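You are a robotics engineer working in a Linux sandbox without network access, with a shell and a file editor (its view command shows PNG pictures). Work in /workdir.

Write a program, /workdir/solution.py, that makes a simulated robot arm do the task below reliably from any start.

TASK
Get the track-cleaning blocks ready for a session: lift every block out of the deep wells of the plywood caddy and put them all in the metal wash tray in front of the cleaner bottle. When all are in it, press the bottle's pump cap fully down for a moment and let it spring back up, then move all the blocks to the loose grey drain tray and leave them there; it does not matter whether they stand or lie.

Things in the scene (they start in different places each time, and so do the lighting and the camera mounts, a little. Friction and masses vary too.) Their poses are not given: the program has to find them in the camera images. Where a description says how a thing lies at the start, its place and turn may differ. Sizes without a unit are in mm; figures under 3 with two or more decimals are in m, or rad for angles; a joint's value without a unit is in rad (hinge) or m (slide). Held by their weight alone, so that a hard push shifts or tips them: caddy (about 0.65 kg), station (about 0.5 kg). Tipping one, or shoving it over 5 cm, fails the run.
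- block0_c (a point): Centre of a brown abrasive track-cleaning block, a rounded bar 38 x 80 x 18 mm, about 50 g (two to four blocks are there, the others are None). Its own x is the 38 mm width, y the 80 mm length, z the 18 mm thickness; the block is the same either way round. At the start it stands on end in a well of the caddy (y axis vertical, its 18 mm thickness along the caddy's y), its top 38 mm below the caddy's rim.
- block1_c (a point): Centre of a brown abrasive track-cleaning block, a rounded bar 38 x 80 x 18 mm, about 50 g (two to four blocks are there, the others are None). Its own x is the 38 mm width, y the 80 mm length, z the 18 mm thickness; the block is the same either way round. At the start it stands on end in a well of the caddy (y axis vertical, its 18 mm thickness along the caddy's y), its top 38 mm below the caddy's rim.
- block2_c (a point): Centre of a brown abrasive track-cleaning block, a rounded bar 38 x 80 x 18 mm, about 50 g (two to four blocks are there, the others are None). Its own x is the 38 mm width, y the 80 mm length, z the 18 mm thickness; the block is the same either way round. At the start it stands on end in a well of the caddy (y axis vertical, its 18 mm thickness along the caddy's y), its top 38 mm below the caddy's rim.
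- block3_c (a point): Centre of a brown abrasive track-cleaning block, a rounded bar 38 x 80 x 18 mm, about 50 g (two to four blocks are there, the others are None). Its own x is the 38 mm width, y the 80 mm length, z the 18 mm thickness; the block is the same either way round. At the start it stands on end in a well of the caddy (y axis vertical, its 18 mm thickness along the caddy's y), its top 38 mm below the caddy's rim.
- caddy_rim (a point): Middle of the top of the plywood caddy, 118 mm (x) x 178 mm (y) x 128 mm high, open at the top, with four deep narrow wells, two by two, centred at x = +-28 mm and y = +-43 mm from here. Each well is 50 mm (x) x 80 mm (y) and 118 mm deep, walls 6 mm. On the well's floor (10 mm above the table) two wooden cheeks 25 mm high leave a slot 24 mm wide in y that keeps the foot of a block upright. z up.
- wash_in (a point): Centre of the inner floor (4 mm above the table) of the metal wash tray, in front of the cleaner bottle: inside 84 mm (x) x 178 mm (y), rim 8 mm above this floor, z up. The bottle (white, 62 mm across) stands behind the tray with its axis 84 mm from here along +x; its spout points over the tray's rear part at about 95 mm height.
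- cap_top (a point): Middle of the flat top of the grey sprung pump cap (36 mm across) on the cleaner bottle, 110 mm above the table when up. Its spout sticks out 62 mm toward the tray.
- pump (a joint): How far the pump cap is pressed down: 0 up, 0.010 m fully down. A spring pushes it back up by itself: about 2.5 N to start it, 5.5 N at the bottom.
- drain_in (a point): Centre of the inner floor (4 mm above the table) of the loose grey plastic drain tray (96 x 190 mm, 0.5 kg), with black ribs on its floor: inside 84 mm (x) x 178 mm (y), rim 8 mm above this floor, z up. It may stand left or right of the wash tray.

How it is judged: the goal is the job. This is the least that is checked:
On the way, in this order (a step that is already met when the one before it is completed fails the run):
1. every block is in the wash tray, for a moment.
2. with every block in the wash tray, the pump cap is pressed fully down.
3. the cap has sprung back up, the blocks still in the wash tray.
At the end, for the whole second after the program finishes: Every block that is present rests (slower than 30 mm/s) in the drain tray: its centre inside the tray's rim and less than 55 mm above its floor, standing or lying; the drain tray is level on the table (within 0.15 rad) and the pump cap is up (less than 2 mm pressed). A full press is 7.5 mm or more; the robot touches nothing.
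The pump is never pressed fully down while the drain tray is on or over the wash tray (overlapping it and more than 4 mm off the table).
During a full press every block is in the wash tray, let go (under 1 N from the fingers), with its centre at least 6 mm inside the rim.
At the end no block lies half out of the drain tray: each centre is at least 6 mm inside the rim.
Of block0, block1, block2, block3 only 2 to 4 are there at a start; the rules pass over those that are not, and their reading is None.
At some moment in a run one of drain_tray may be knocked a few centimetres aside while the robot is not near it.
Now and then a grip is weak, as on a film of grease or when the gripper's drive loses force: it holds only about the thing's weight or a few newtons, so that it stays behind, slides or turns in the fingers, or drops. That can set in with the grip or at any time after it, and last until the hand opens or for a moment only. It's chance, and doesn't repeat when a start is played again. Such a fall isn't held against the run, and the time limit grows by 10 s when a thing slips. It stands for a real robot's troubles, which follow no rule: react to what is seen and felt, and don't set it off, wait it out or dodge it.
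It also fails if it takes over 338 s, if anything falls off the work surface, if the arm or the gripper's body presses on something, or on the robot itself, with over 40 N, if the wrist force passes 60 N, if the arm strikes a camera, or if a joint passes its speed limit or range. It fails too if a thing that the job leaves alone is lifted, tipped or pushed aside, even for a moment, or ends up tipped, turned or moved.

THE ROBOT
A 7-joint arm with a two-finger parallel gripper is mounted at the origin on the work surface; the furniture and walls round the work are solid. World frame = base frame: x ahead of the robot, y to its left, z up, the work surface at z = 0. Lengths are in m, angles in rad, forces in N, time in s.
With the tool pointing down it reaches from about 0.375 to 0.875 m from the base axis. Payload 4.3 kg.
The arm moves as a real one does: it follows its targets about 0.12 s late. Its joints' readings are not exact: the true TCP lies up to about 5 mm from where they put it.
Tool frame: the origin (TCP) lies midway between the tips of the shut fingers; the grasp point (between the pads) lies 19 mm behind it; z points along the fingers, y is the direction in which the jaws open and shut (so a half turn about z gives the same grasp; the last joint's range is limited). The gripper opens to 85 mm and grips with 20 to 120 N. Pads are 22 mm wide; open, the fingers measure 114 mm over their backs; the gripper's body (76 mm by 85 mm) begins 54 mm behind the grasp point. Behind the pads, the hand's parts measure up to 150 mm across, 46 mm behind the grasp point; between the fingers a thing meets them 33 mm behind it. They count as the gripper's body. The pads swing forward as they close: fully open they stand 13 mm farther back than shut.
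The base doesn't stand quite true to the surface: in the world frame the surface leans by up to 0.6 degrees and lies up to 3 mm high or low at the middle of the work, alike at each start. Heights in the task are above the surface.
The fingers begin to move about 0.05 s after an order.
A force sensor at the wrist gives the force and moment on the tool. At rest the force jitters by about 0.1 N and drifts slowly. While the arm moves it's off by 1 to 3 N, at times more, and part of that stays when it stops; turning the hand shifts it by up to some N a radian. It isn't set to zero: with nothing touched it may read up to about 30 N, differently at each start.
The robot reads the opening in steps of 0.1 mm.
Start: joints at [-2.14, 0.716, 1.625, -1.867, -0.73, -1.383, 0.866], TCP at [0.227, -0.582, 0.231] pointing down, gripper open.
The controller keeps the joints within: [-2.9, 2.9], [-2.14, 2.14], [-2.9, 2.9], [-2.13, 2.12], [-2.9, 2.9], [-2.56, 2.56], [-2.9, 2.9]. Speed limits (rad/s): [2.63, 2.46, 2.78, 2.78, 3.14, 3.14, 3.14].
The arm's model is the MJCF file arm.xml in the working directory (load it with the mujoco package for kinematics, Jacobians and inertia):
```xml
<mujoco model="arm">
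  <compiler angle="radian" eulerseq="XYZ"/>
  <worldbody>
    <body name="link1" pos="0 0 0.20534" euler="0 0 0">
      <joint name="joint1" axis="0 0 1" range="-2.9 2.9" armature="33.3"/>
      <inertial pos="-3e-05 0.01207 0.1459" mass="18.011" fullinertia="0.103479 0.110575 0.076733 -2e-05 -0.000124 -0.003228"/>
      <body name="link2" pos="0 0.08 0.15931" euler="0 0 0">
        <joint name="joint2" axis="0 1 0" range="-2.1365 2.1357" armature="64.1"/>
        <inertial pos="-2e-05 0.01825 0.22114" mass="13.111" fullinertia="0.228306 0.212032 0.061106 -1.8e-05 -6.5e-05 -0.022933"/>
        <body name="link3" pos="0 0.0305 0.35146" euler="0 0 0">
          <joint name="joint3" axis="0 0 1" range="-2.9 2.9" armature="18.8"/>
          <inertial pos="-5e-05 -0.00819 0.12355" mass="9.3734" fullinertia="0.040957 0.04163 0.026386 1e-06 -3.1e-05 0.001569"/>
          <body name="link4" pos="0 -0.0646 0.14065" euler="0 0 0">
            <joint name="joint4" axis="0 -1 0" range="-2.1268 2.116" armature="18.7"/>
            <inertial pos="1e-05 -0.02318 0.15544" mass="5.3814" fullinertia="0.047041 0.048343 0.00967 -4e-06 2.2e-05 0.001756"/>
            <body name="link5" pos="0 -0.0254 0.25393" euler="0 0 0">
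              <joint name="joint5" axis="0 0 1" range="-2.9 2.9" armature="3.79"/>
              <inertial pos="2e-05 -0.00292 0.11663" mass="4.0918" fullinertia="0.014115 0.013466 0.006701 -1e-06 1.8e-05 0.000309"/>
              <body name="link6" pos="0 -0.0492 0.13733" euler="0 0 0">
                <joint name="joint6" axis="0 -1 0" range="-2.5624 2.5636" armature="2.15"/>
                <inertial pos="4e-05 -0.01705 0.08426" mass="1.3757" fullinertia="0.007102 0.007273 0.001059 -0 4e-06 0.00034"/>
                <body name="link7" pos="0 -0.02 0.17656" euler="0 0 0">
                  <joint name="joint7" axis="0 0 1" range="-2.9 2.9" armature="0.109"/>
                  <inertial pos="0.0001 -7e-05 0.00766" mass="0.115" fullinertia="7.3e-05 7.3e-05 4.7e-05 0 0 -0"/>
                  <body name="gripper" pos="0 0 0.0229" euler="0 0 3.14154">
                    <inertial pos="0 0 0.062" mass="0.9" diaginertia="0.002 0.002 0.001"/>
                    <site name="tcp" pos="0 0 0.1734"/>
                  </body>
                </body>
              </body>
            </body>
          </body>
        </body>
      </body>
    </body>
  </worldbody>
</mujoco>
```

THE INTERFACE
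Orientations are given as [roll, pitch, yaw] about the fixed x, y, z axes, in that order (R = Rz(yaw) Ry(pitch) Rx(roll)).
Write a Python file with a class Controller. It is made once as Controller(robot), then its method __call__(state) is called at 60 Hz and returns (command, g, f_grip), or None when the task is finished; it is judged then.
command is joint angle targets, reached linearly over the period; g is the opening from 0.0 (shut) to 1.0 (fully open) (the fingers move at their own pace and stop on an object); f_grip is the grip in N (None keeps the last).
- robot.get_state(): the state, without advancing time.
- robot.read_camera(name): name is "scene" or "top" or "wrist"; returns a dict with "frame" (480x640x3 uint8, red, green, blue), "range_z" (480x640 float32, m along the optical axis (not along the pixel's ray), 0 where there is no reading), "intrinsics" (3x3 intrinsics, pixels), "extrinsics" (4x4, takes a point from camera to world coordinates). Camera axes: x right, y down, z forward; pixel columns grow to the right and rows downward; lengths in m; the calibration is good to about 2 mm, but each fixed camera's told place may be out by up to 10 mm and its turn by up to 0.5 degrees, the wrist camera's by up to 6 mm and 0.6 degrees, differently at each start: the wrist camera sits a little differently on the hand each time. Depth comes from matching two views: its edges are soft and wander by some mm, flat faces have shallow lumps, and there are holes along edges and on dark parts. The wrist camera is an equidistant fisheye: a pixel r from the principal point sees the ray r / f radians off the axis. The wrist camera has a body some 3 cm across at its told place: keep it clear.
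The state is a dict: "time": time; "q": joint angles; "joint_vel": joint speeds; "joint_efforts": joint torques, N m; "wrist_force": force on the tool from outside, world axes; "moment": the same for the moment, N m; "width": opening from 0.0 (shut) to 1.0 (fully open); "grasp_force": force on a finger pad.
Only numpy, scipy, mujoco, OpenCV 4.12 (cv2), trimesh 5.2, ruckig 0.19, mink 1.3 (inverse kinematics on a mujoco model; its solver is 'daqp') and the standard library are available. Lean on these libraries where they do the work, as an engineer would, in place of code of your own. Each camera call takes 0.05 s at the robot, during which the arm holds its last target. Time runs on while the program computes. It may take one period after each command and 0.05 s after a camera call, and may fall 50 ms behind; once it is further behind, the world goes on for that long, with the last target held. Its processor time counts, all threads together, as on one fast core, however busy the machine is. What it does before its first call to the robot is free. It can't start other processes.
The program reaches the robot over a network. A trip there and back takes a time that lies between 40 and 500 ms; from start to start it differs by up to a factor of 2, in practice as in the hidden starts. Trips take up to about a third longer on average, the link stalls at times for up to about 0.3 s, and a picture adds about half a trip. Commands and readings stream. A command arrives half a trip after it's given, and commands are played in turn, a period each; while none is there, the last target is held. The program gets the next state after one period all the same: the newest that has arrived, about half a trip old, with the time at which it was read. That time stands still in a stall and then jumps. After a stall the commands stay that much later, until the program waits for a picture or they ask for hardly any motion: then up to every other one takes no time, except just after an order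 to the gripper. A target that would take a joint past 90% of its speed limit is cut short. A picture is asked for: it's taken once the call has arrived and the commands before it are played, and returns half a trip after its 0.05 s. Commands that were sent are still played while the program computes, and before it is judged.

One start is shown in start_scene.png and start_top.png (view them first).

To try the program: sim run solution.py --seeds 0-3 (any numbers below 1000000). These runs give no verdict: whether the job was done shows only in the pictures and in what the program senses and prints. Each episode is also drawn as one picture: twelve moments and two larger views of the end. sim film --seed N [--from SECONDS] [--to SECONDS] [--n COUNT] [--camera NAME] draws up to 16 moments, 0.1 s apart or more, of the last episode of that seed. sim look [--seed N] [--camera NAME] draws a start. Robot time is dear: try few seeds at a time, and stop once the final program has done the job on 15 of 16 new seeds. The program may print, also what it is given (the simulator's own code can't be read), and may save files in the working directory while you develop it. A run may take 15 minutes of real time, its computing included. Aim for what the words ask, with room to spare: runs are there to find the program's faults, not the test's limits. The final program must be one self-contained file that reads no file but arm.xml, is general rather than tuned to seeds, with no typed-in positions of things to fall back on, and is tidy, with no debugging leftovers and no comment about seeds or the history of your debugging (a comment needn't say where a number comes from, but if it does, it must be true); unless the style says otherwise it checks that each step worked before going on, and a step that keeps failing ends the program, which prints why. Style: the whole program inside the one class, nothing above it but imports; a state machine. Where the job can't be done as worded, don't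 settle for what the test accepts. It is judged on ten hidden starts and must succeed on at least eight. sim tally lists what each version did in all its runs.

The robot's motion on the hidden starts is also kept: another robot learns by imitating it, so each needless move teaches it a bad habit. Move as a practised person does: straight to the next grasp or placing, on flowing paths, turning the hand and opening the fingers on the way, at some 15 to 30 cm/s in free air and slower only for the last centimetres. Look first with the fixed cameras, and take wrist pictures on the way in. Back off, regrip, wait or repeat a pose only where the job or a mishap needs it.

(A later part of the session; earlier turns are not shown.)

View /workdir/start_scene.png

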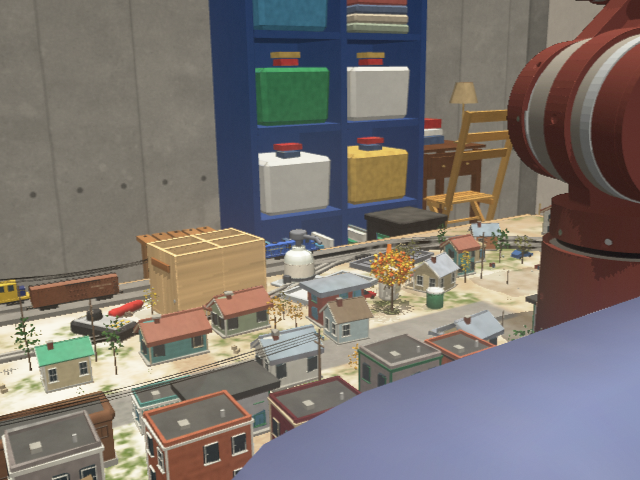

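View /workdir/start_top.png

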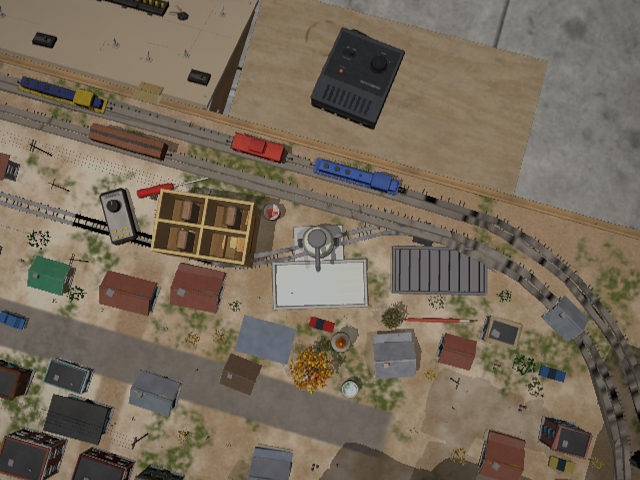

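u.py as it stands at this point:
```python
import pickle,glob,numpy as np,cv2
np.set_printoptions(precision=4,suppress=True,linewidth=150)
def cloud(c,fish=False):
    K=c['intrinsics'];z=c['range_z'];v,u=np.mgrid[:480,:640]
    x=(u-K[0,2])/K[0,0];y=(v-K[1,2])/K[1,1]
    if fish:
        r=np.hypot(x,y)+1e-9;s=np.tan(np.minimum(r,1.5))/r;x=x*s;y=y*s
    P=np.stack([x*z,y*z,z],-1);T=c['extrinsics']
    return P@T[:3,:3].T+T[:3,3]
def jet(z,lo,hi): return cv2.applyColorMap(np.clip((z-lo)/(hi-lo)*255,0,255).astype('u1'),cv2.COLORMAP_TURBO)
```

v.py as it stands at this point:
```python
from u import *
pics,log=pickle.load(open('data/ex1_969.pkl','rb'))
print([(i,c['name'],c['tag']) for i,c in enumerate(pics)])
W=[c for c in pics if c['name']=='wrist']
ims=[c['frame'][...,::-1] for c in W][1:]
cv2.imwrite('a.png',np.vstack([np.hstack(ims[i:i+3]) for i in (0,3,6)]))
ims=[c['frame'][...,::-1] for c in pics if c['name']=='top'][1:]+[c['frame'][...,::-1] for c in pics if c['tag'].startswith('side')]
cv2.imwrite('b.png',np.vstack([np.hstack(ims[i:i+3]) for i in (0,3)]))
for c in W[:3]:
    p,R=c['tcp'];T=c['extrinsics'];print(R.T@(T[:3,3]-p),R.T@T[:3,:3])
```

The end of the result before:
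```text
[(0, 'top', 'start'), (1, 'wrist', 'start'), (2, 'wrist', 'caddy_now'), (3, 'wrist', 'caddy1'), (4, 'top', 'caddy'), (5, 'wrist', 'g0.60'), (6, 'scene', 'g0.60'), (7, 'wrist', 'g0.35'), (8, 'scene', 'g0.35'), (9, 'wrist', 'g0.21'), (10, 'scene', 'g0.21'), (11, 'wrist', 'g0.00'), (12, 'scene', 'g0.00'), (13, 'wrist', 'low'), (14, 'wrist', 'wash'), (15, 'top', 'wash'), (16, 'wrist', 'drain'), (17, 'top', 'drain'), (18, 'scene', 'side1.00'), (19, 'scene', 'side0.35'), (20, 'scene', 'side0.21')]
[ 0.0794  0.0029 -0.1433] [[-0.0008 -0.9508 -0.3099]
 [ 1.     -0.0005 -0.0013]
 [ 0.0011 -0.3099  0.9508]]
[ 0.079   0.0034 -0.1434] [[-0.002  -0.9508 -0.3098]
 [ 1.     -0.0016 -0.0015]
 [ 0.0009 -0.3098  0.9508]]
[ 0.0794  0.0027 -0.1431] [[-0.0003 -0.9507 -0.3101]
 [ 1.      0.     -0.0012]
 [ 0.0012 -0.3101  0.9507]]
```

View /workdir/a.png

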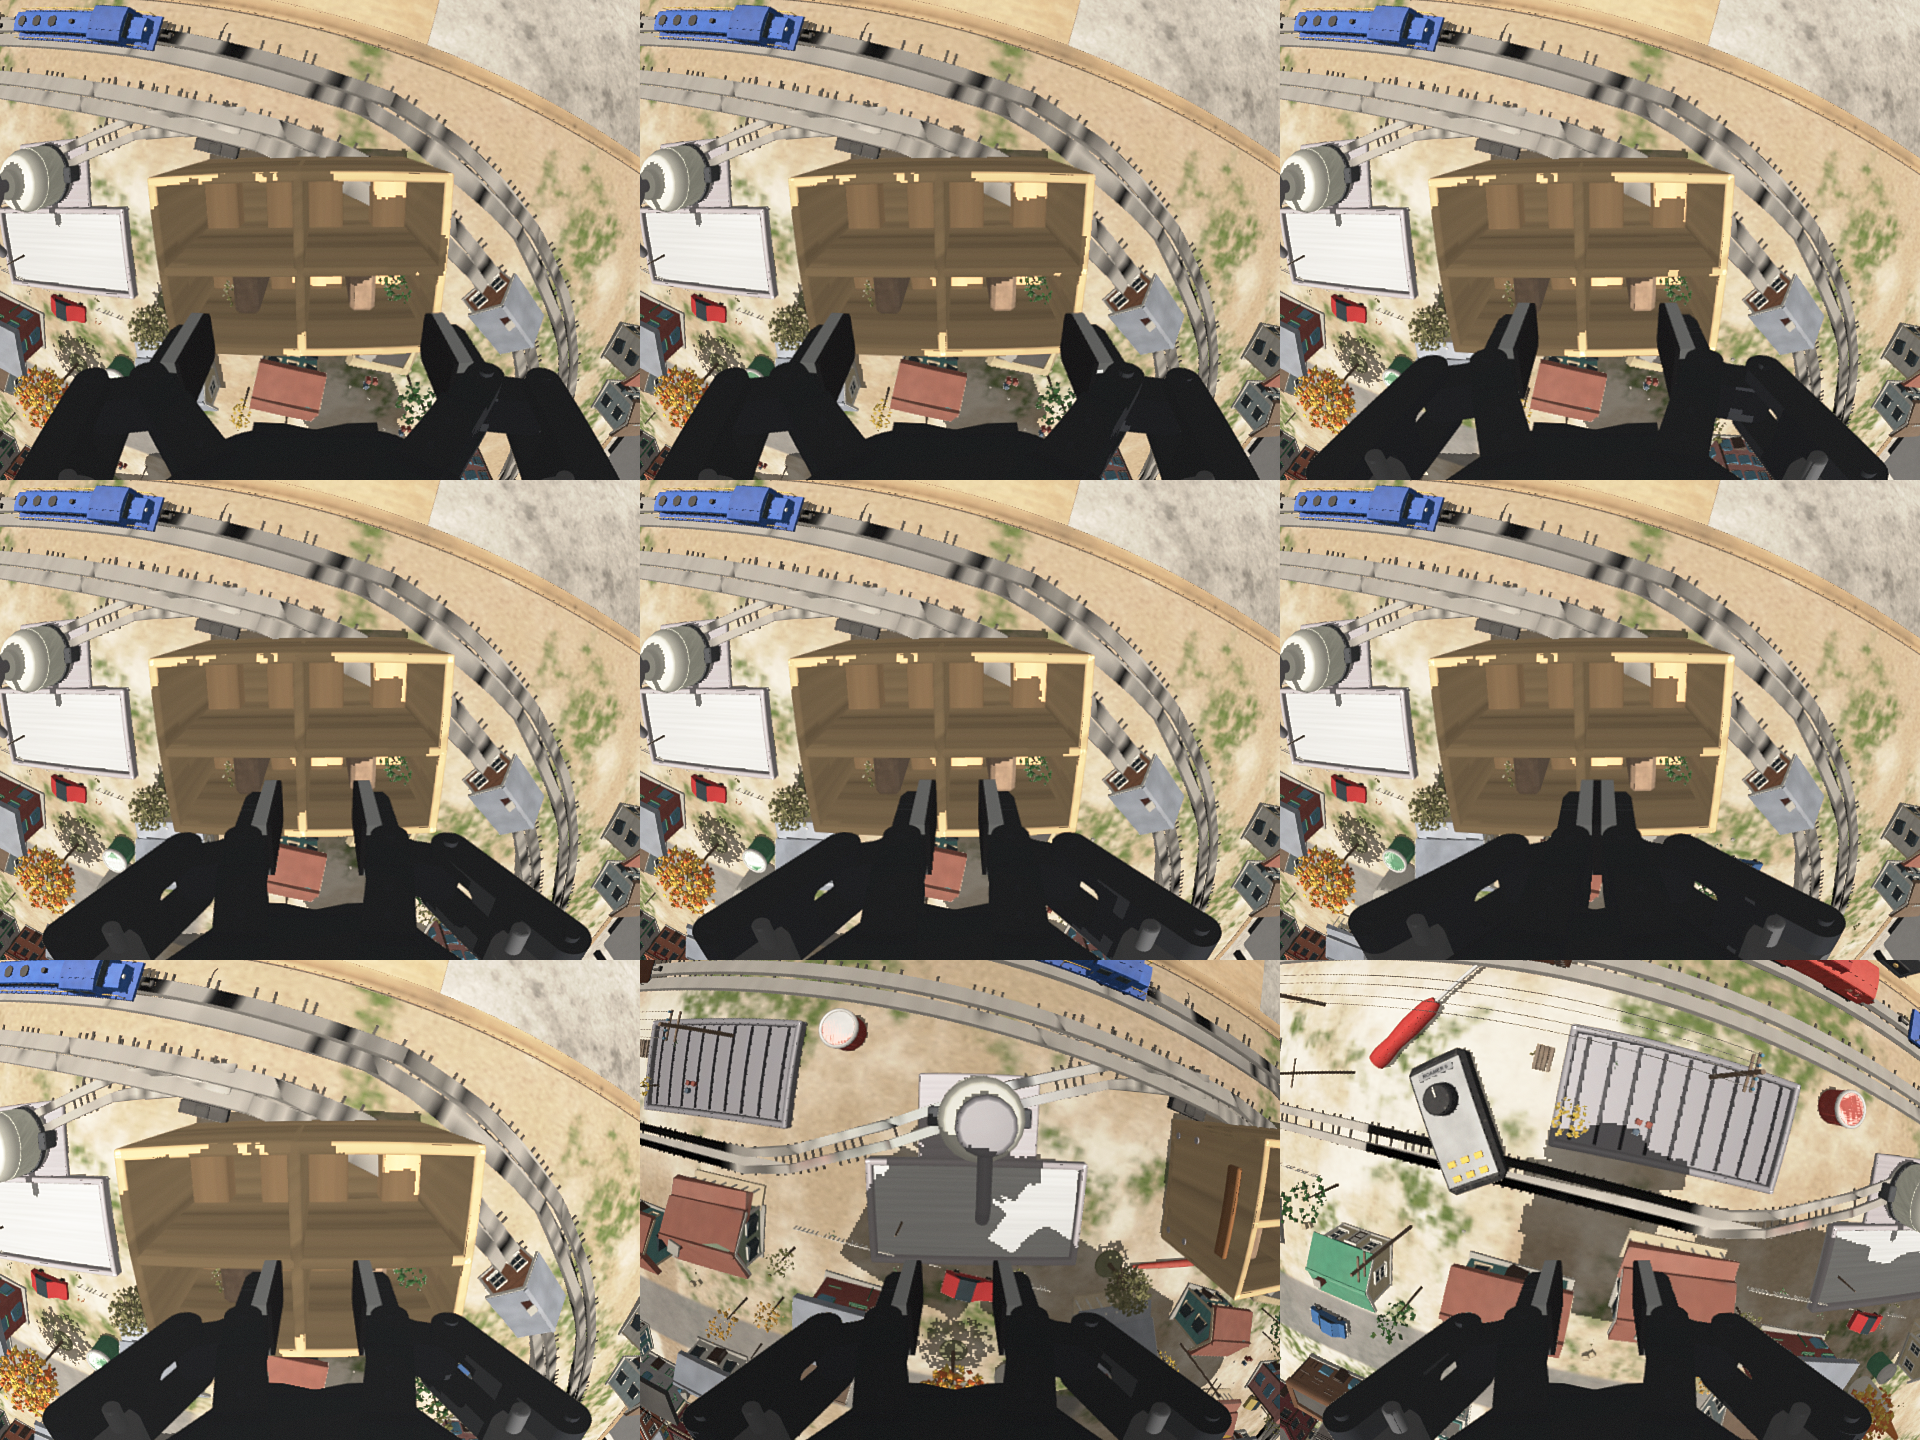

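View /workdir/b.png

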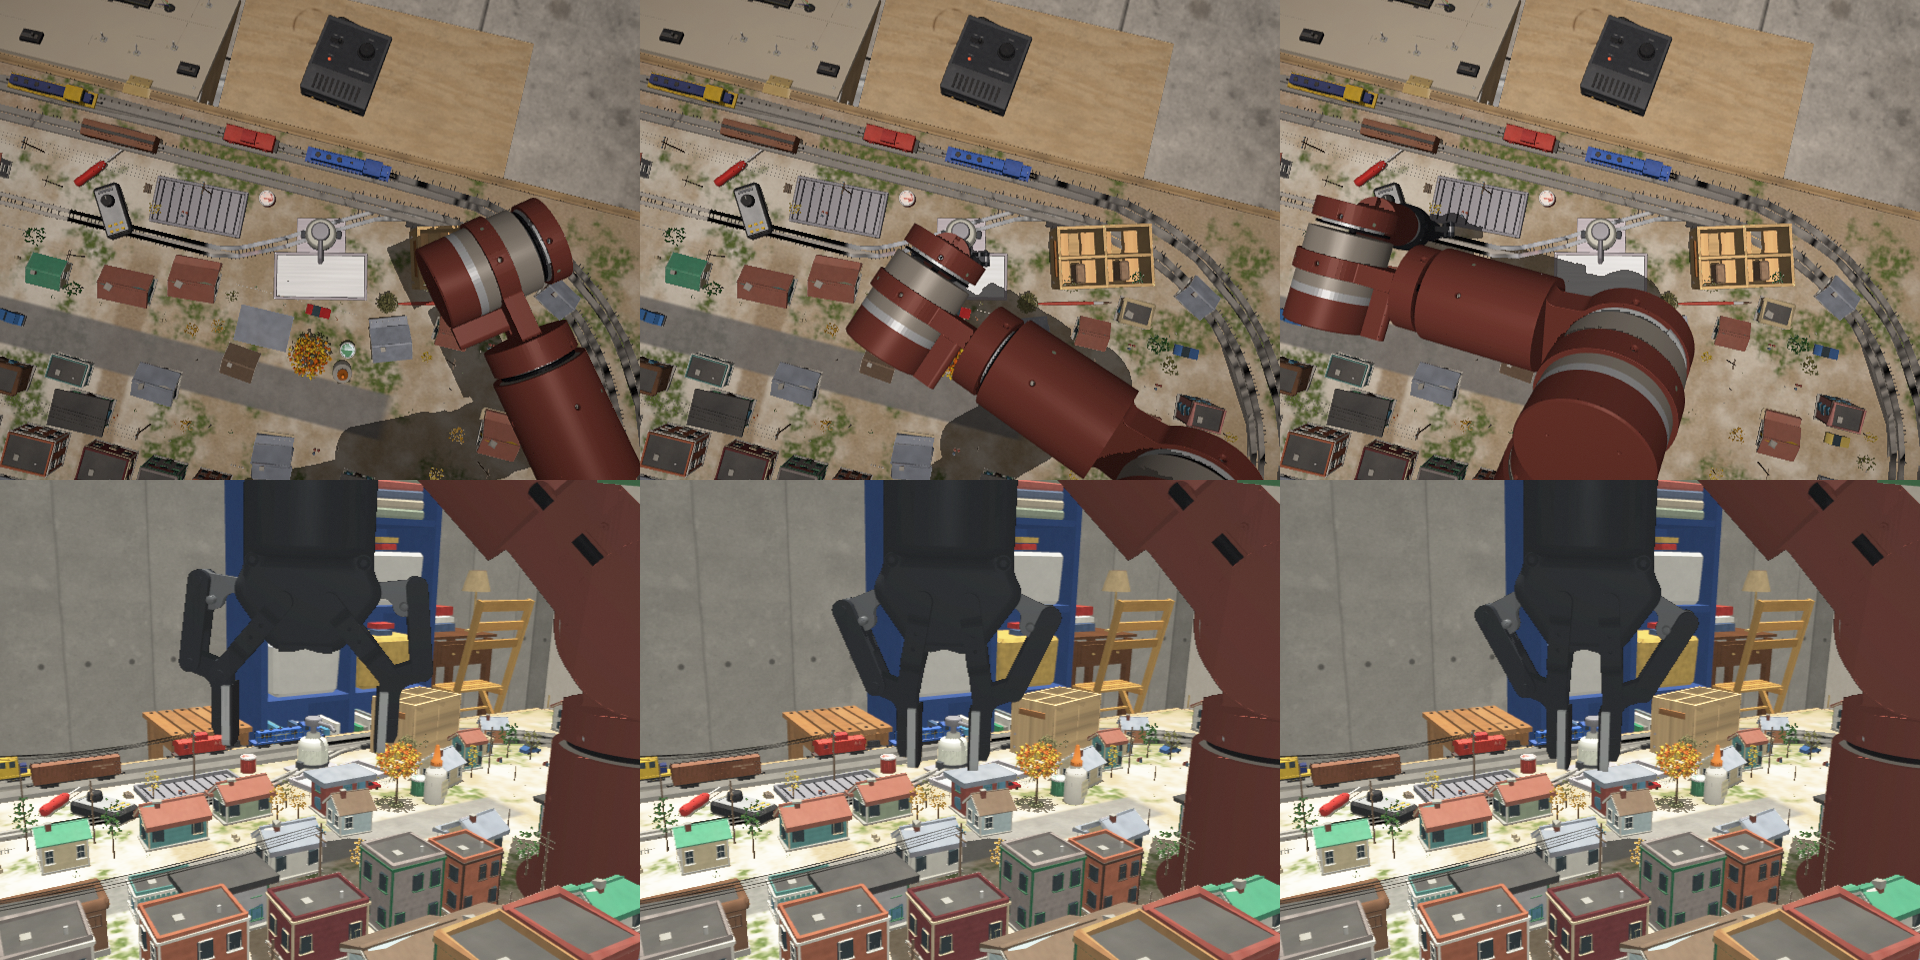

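```bash
cd /workdir; cat >> u.py <<'E'
def ortho(P,ok,x0,y0,nx,ny,res):
    H=np.full((nx,ny),-1.,'f4');p=P[ok];p=p[np.argsort(p[:,2])]
    i=np.round((x0-p[:,0])/res+nx/2).astype(int);j=np.round((y0-p[:,1])/res+ny/2).astype(int)
    k=(i>=0)&(i<nx)&(j>=0)&(j<ny);H[i[k],j[k]]=p[k,2];return H
E
cat > v.py <<'E'
from u import *
pics,log=pickle.load(open('data/ex1_969.pkl','rb'))
r=[]
for i,lo,hi in((3,.07,.14),(14,-.005,.025),(16,-.005,.025)):
    c=pics[i];P=cloud(c,1);a=jet(P[...,2],lo,hi);a[c['range_z']==0]=0
    p=c['tcp'][0];H=ortho(P,c['range_z']>0,p[0]+.02,p[1],240,320,.001);b=cv2.resize(jet(H,lo,hi),None,fx=2,fy=2,interpolation=0)
    r.append(np.vstack([a,b]))
cv2.imwrite('a.png',np.hstack(r))
r=[]
for f in sorted(glob.glob('data/s*.pkl'))[:6]:
    c=pickle.load(open(f,'rb'))['wrist'];z=c['range_z']
    a=c['frame'][290:410,130:500,::-1];a=(255*(a/255.)**.5).astype('u1');b=jet(z,.1,.17);b[z==0]=0
    r.append(cv2.resize(np.hstack([a,b[290:410,130:500]]),None,fx=2.5,fy=2.5,interpolation=0))
cv2.imwrite('b.png',np.vstack(r[:5]))
E
python v.py
```

View /workdir/a.png

View /workdir/b.png

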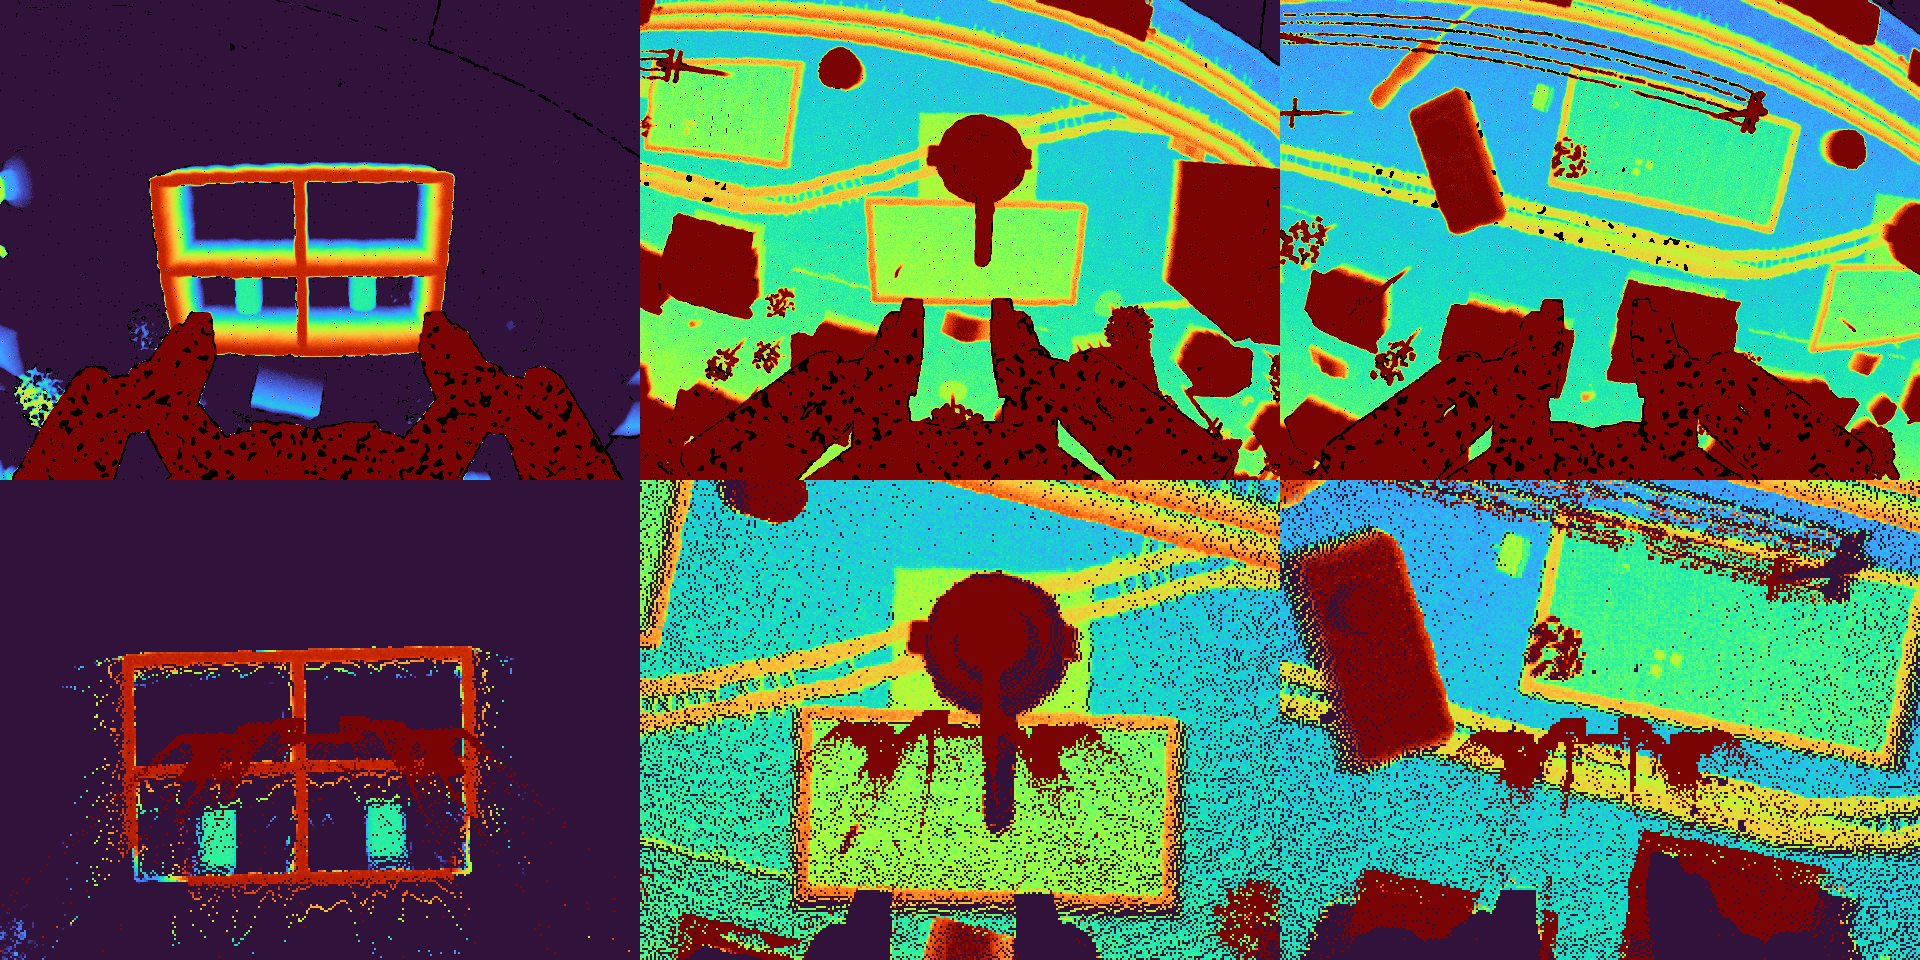

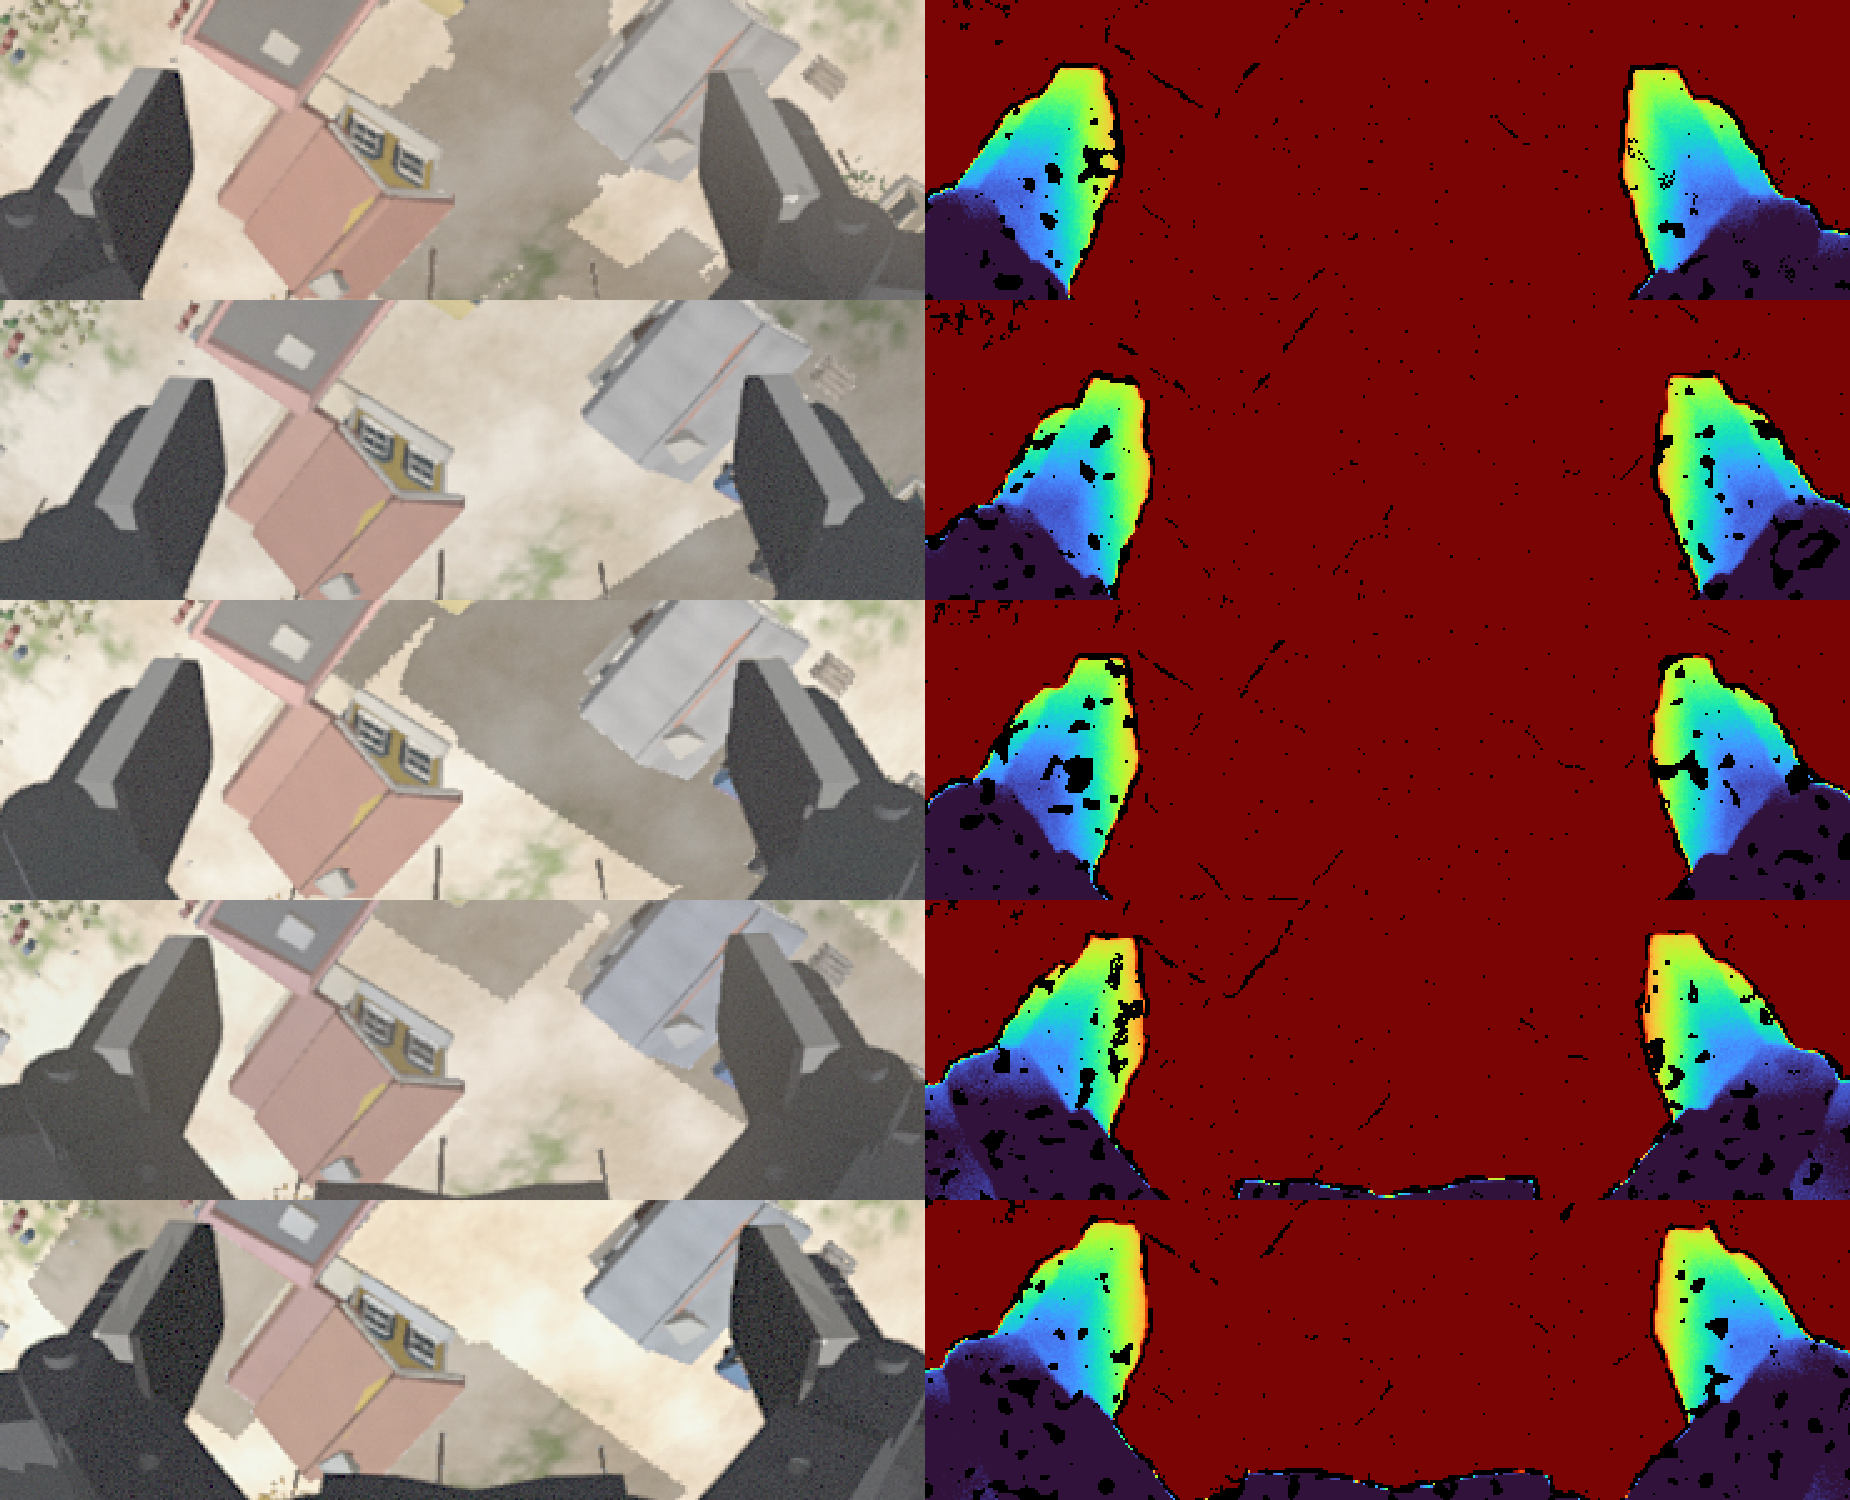

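```bash
cd /workdir; cat >> u.py <<'E'
import mujoco
_m=mujoco.MjModel.from_xml_path('arm.xml');_d=mujoco.MjData(_m)
def fk(q):
    _d.qpos[:]=q; mujoco.mj_kinematics(_m,_d); return _d.site_xpos[0].copy(), _d.site_xmat[0].reshape(3,3).copy()
E
cat > v.py <<'E'
from u import *
ims=[]
for f in sorted(glob.glob('data/s*.pkl')):
    d=pickle.load(open(f,'rb'));c=d['wrist'];p,R=fk(d['state']['q'])
    Q=((cloud(c,1)-p)@R)*1000;z=c['range_z'];ok=(z>0)&(z<.2)
    A=Q[ok]; A=A[(A[:,2]>-48)&(A[:,2]<0)&(abs(A[:,1])<70)]
    o=[]
    for s in(-1,1):
        B=A[A[:,1]*s>0]; M=B[(B[:,2]>-40)&(B[:,2]<-22)]
        x=np.percentile(M[:,0],85)
        I=M[(M[:,0]<x-5)&(M[:,0]>x-17)&(M[:,1]*s<np.percentile(M[:,1]*s,10)+3)]; y=np.median(I[:,1])
        F=M[(abs(M[:,1]-y-s*4)<1.5)&(M[:,0]>x-3)];x=np.median(F[:,0])
        T=B[(abs(B[:,1]-y-s*4)<2)&(abs(B[:,0]-x)<1.5)]
        o+=[x,y,np.percentile(T[:,2],99)]
    print(np.array(o).round(2), round(o[4]-o[1],2), (R.T@(c['extrinsics'][:3,3]-p)*1000).round(1))
    im=np.zeros((600,900,3),'u1');A=Q[ok]
    for a in A:
        u,v=int(450+a[1]*6),int(560+a[2]*6)
        if 0<=u<900 and 200<=v<600: im[v,u]=255
        v=int(130-a[0]*6)
        if 0<=u<900 and 0<=v<220 and -45<a[2]<0: im[v,u]=(0,255,255)
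    ims.append(im)
cv2.imwrite('a.png',np.vstack([np.hstack(ims[:2]),np.hstack(ims[2:4])]))
E
python v.py
```

View /workdir/a.png

```text
[  8.61 -46.48 -20.4    8.75  38.93 -18.21] 85.4 [  79.4    2.9 -143.3]
[  7.98 -40.19 -20.69   8.11  44.87 -21.13] 85.06 [  79.4    2.9 -143.3]
[ 11.58 -41.9  -21.41  11.52  43.27 -20.69] 85.17 [  79.4    2.9 -143.3]
[ 11.83 -42.23 -14.27  12.2   43.22 -13.93] 85.44 [  79.4    2.9 -143.3]
[ 14.86 -40.94 -15.32  14.55  44.8  -16.86] 85.74 [  79.4    2.9 -143.3]
[  6.75 -41.55 -17.97   6.25  43.87 -17.85] 85.41 [  79.4    3.  -143.3]
[ 10.87 -40.45 -22.66  10.93  44.97 -21.33] 85.42 [  79.4    2.9 -143.3]
[ 11.15 -39.76 -20.68  11.07  45.43 -20.24] 85.19 [  79.4    3.  -143.3]
[ 10.23 -44.08 -19.67  10.88  41.67 -19.44] 85.75 [  79.4    2.9 -143.3]
[  9.55 -44.7  -18.78   9.35  41.04 -19.29] 85.74 [  79.4    2.9 -143.3]
```

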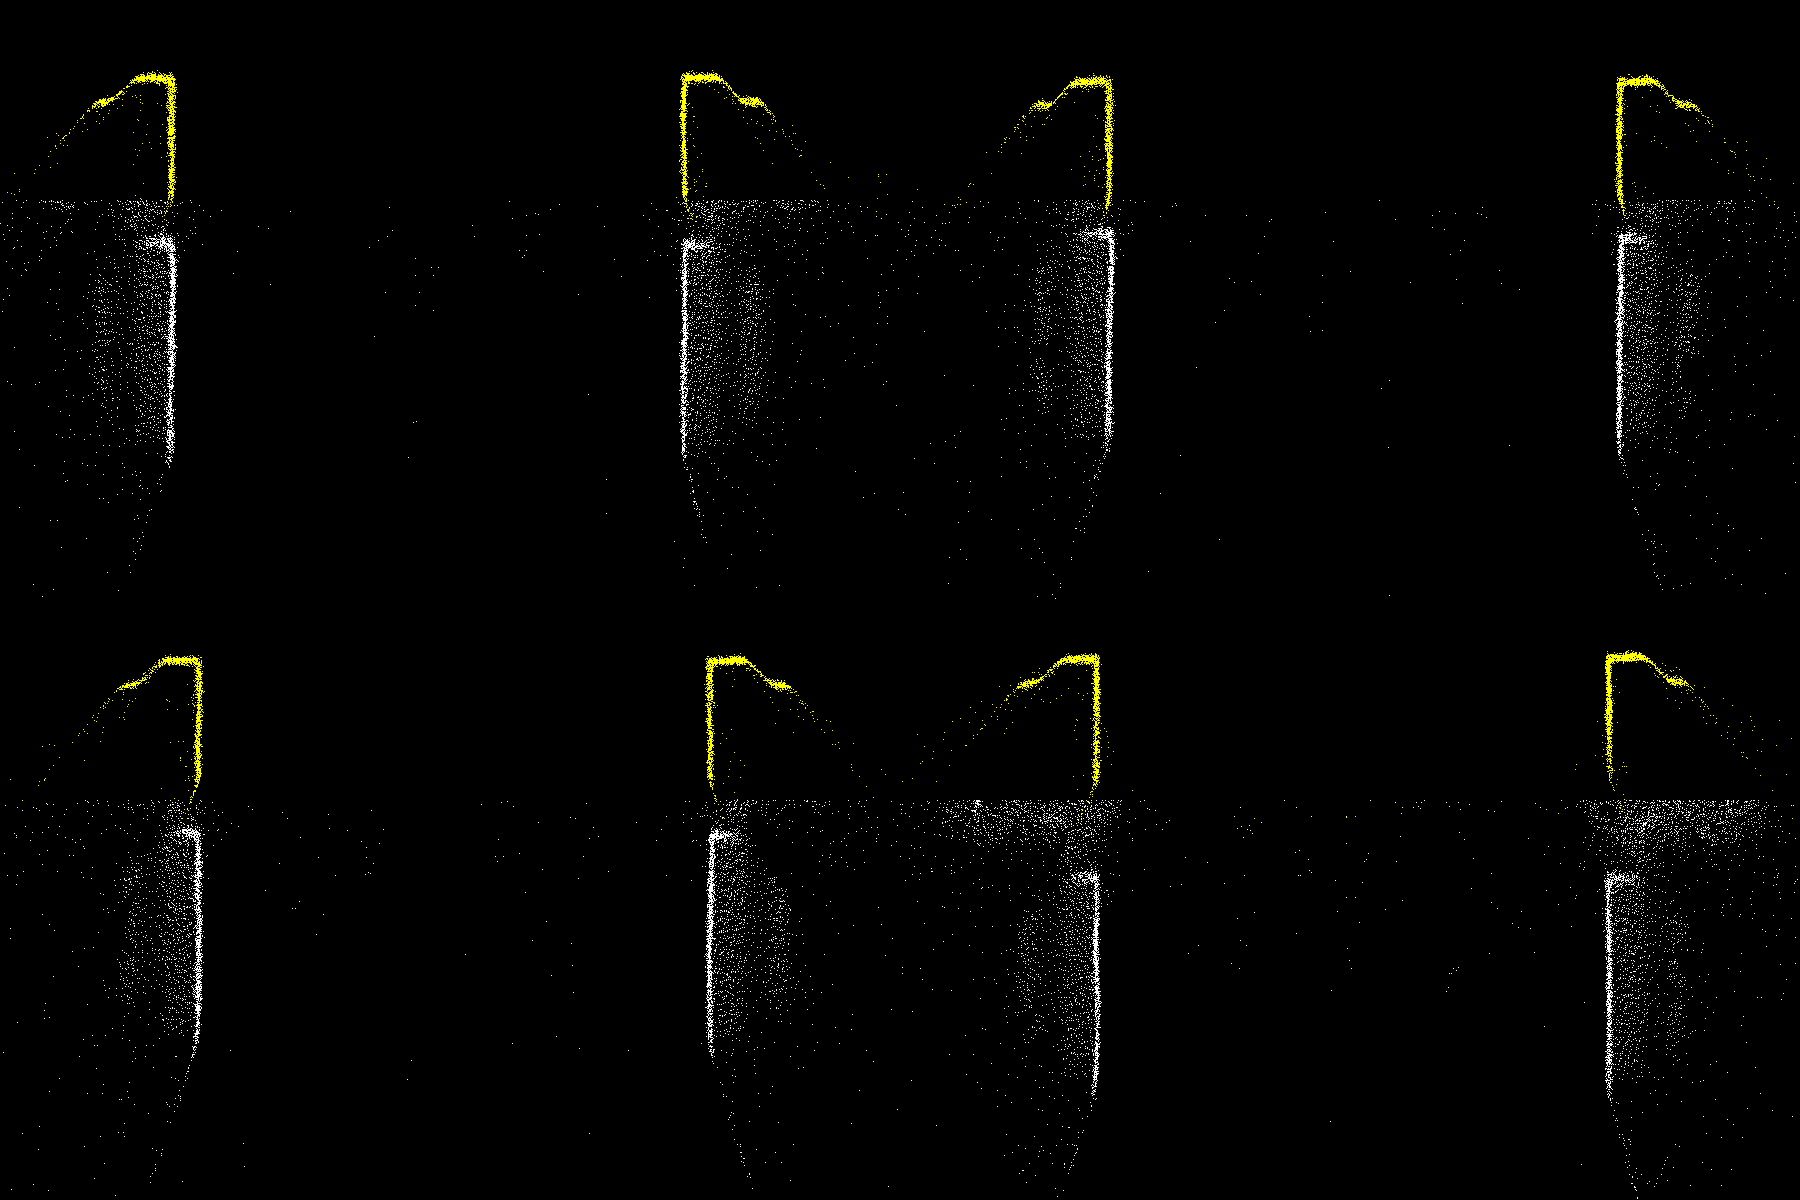

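```bash
cd /workdir; cat > v.py <<'E'
from u import *
from scipy.optimize import least_squares
from scipy.spatial.transform import Rotation as Rot
Rt=Rot.from_euler('xyz',[np.pi,0,0]).as_matrix()
for p in ([.55,-.04,.08],[.52,0,.2],[.45,0,.01],[.45,0,.25],[.72,.3,.08]):
    q=np.array([-1.12,.79,1.756,-2.1,-.81,-1.3,.98]);print(p)
    for q3 in (2.2,1.75,1.3,.9,.5,0,-.5):
        def f(q):
            a,R=fk(q);return np.r_[a-p,Rot.from_matrix(Rt@R.T).as_rotvec(),q[2]-q3]
        q=least_squares(f,q).x;print('  ',q.round(2))
for f in sorted(glob.glob('data/s*.pkl')):
    d=pickle.load(open(f,'rb'));c=d['wrist'];p,R=fk(d['state']['q'])
    Q=((cloud(c,1)-p)@R)*1000;z=c['range_z'];ok=(z>0)&(z<.2)
    A=Q[ok]; A=A[(A[:,2]>-60)&(A[:,2]<0)&(abs(A[:,1])<70)];cam=R.T@(c['extrinsics'][:3,3]-p)*1000
    o=[]
    for s in(-1,1):
        B=A[A[:,1]*s>0]; M=B[(B[:,2]>-40)&(B[:,2]<-22)]
        x=np.percentile(M[:,0],85)
        I=M[(M[:,0]<x-5)&(M[:,0]>x-17)&(M[:,1]*s<np.percentile(M[:,1]*s,10)+3)]; y=np.median(I[:,1])
        F=M[(abs(M[:,1]-y-s*4)<1.5)&(M[:,0]>x-3)];x=np.median(F[:,0])
        L=B[(abs(B[:,1]-y-s*3.5)<2)&(B[:,0]<x-1.5)&(B[:,0]>x-5)&(B[:,2]<-35)]
        T=cam+(B-cam)*((x-cam[0])/(B[:,0]-cam[0]))[:,None];T=T[abs(T[:,1]-y-s*4)<2]
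        o+=[np.median(L[:,2]),len(L),np.sort(T[:,2])[-5]]
    print(np.array(o).round(2))
E
python v.py
```

```text
[0.55, -0.04, 0.08]
   [-1.05  1.65  2.2  -2.24 -1.21 -2.1   1.26]
   [-1.09  1.07  1.75 -2.25 -1.07 -1.39  1.15]
   [-0.91  0.71  1.3  -2.2  -0.88 -0.95  0.93]
   [-0.65  0.59  0.9  -2.11 -0.68 -0.76  0.68]
   [-0.35  0.57  0.5  -1.98 -0.42 -0.69  0.41]
   [ 0.02  0.66  0.   -1.8  -0.   -0.69  0.02]
   [ 0.31  0.85 -0.5  -1.61  0.52 -0.82 -0.4 ]
[0.52, 0, 0.2]
   [-1.12  1.13  2.2  -2.22 -0.83 -1.74  1.32]
   [-1.13  0.54  1.75 -2.2  -0.59 -1.12  0.93]
   [-0.88  0.34  1.3  -2.13 -0.41 -0.95  0.64]
   [-0.6   0.31  0.9  -2.05 -0.31 -0.92  0.47]
   [-0.29  0.34  0.5  -1.94 -0.2  -0.91  0.31]
   [ 0.09  0.43 -0.   -1.79  0.   -0.92  0.09]
   [ 0.42  0.62 -0.5  -1.63  0.34 -0.98 -0.19]
[0.45, 0, 0.01]
   [-1.09  1.78  2.2  -2.55 -1.14 -2.09  1.51]
   [-1.08  1.17  1.75 -2.55 -1.2  -1.34  1.47]
   [-0.89  0.79  1.3  -2.52 -1.21 -0.82  1.37]
   [-0.64  0.64  0.9  -2.45 -1.12 -0.55  1.21]
   [-0.32  0.6   0.5  -2.34 -0.83 -0.37  0.9 ]
   [ 0.11  0.68  0.   -2.1   0.   -0.36  0.11]
   [ 0.42  0.88 -0.5  -1.88  0.75 -0.58 -0.57]
[0.45, 0, 0.25]
   [-1.56  0.24  2.2  -2.27 -0.22 -1.02  0.78]
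   [-1.39 -0.07  1.75 -2.22  0.09 -0.91  0.31]
   [-0.99  0.03  1.3  -2.19 -0.04 -0.94  0.33]
   [-0.65  0.09  0.9  -2.13 -0.09 -0.96  0.29]
   [-0.31  0.15  0.5  -2.04 -0.09 -0.97  0.23]
   [ 0.11  0.25  0.   -1.91  0.   -0.98  0.11]
   [ 0.49  0.42 -0.5  -1.77  0.23 -1.01 -0.1 ]
[0.72, 0.3, 0.08]
   [-0.23  1.69  2.2  -1.42 -1.82 -2.17  1.07]
   [-0.31  1.37  1.75 -1.47 -1.38 -1.77  1.19]
   [-0.21  1.09  1.3  -1.42 -1.04 -1.41  1.1 ]
   [-0.01  0.96  0.9  -1.31 -0.75 -1.22  0.93]
   [ 0.21  0.94  0.5  -1.17 -0.44 -1.13  0.72]
   [ 0.46  1.03 -0.   -0.97  0.   -1.14  0.46]
   [ 0.61  1.2  -0.5  -0.8   0.49 -1.23  0.24]
[-52.99  73.   -19.6  -52.56  71.   -19.64]
[-54.47  53.   -22.   -53.73  79.   -21.36]
[-54.69  63.   -22.05 -54.13  81.   -20.91]
[-47.19  52.   -15.07 -46.98  52.   -14.56]
[-48.73  58.   -15.56 -48.66  60.   -17.43]
[-50.77  71.   -18.42 -51.09  47.   -18.03]
[-56.13  84.   -22.49 -55.81  80.   -22.31]
[-53.44  82.   -20.38 -53.43  64.   -19.47]
[-52.96  57.   -19.03 -52.8   39.   -19.67]
[-52.89  66.   -19.61 -53.03  56.   -20.04]
```

```bash
cd /workdir; cat > v.py <<'E'
from u import *
pics,log=pickle.load(open('data/ex1_969.pkl','rb'))
L=np.array(log)
for r in L[150:330:6]: print(r[0].round(3),((r[4:7]-r[1:4])*1000).round(1),r[7:10].round(1),r[10:].round(3))
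print(np.round(L[242:275,10],3))
c=pics[16];P=cloud(c,1);ok=(c['range_z']>0)&(P[...,2]<.02)
im=np.zeros((300,400,3),'u1');p=P[ok];i=((.80-p[:,0])/.001).astype(int);j=((.42-p[:,1])/.001).astype(int);k=(i>=0)&(i<300)&(j>=0)&(j<400);im[i[k],j[k]]=c['frame'][ok][k]
im=cv2.warpAffine(im,cv2.getRotationMatrix2D((200,150),12,1),(400,300))
cv2.imwrite('a.png',cv2.resize(im,None,fx=3,fy=3))
E
python v.py
```

View /workdir/a.png

```text
2.817 [-30.  -17.3   3.2] [ 2.4  0.4 -0.1] [1. 1.]
2.917 [-26.8 -14.8   2.7] [ 1.7  0.2 -1.1] [1. 1.]
3.025 [-22.2 -11.3   2.1] [ 2.  -0.9  0.3] [1. 1.]
3.117 [-19.4  -9.3   1.8] [ 0.3  1.  -0.3] [1. 1.]
3.208 [-17.1  -8.5   1.7] [ 1.7 -0.7  0.1] [1. 1.]
3.317 [-13.2  -7.7   1.4] [ 3.2 -1.1  0.5] [1. 1.]
3.417 [-10.   -6.6   1.2] [1.8 0.3 0.3] [1. 1.]
3.525 [-6.7 -4.4  0.8] [ 2.   0.4 -0.1] [1. 1.]
3.625 [-4.2 -2.7  0.5] [ 2.2 -0.3 -0.1] [1. 1.]
3.708 [-2.4 -1.6  0.4] [2.2 0.3 0.1] [1. 1.]
3.808 [-1.  -0.7  0.2] [2.6 0.5 0.1] [1. 1.]
4.1 [-0.3 -0.3  0.1] [1.9 0.2 0.1] [1. 1.]
4.208 [-0.3 -0.4  0.1] [2.  0.1 0. ] [1. 1.]
4.308 [-0.3 -0.4  0.1] [ 2.1 -0.   0.1] [1. 1.]
4.408 [-0.2 -0.3  0.1] [2.  0.2 0. ] [1. 1.]
4.492 [-0.1  0.  -0. ] [1.9 0.3 0.3] [1.  0.6]
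4.967 [0.3 0.  0. ] [1.9 0.2 0.2] [1.  0.6]
5.058 [0.3 0.  0. ] [1.8 0.1 0.2] [0.934 0.6  ]
5.167 [0.3 0.  0. ] [1.9 0.1 0. ] [0.762 0.6  ]
5.275 [0.3 0.  0. ] [1.9 0.2 0.1] [0.603 0.6  ]
5.367 [0.3 0.  0. ] [1.9 0.2 0.3] [0.6 0.6]
5.475 [0.3 0.  0. ] [ 1.7  0.1 -0.1] [0.6 0.6]
5.567 [0.3 0.  0.1] [1.8 0.2 0.1] [0.6 0.6]
5.675 [0.3 0.  0.1] [ 2.1 -0.   0.2] [0.6 0.6]
5.767 [0.3 0.  0. ] [1.7 0.3 0.3] [0.6 0.6]
5.858 [0.3 0.  0. ] [1.9 0.1 0.1] [0.6  0.35]
6.317 [0.3 0.  0. ] [1.8 0.2 0.2] [0.6  0.35]
6.408 [0.3 0.  0.1] [2.1 0.3 0. ] [0.503 0.35 ]
6.508 [0.3 0.  0. ] [2.  0.1 0.3] [0.354 0.35 ]
6.617 [0.3 0.  0.1] [1.9 0.2 0.2] [0.35 0.35]
[1.    1.    1.    1.    1.    1.    1.    0.994 0.972 0.948 0.934 0.922 0.897 0.844 0.818 0.79  0.762 0.734 0.691 0.663 0.648 0.61  0.603 0.601
 0.601 0.6   0.6   0.6   0.6   0.6   0.6   0.6   0.6  ]
```

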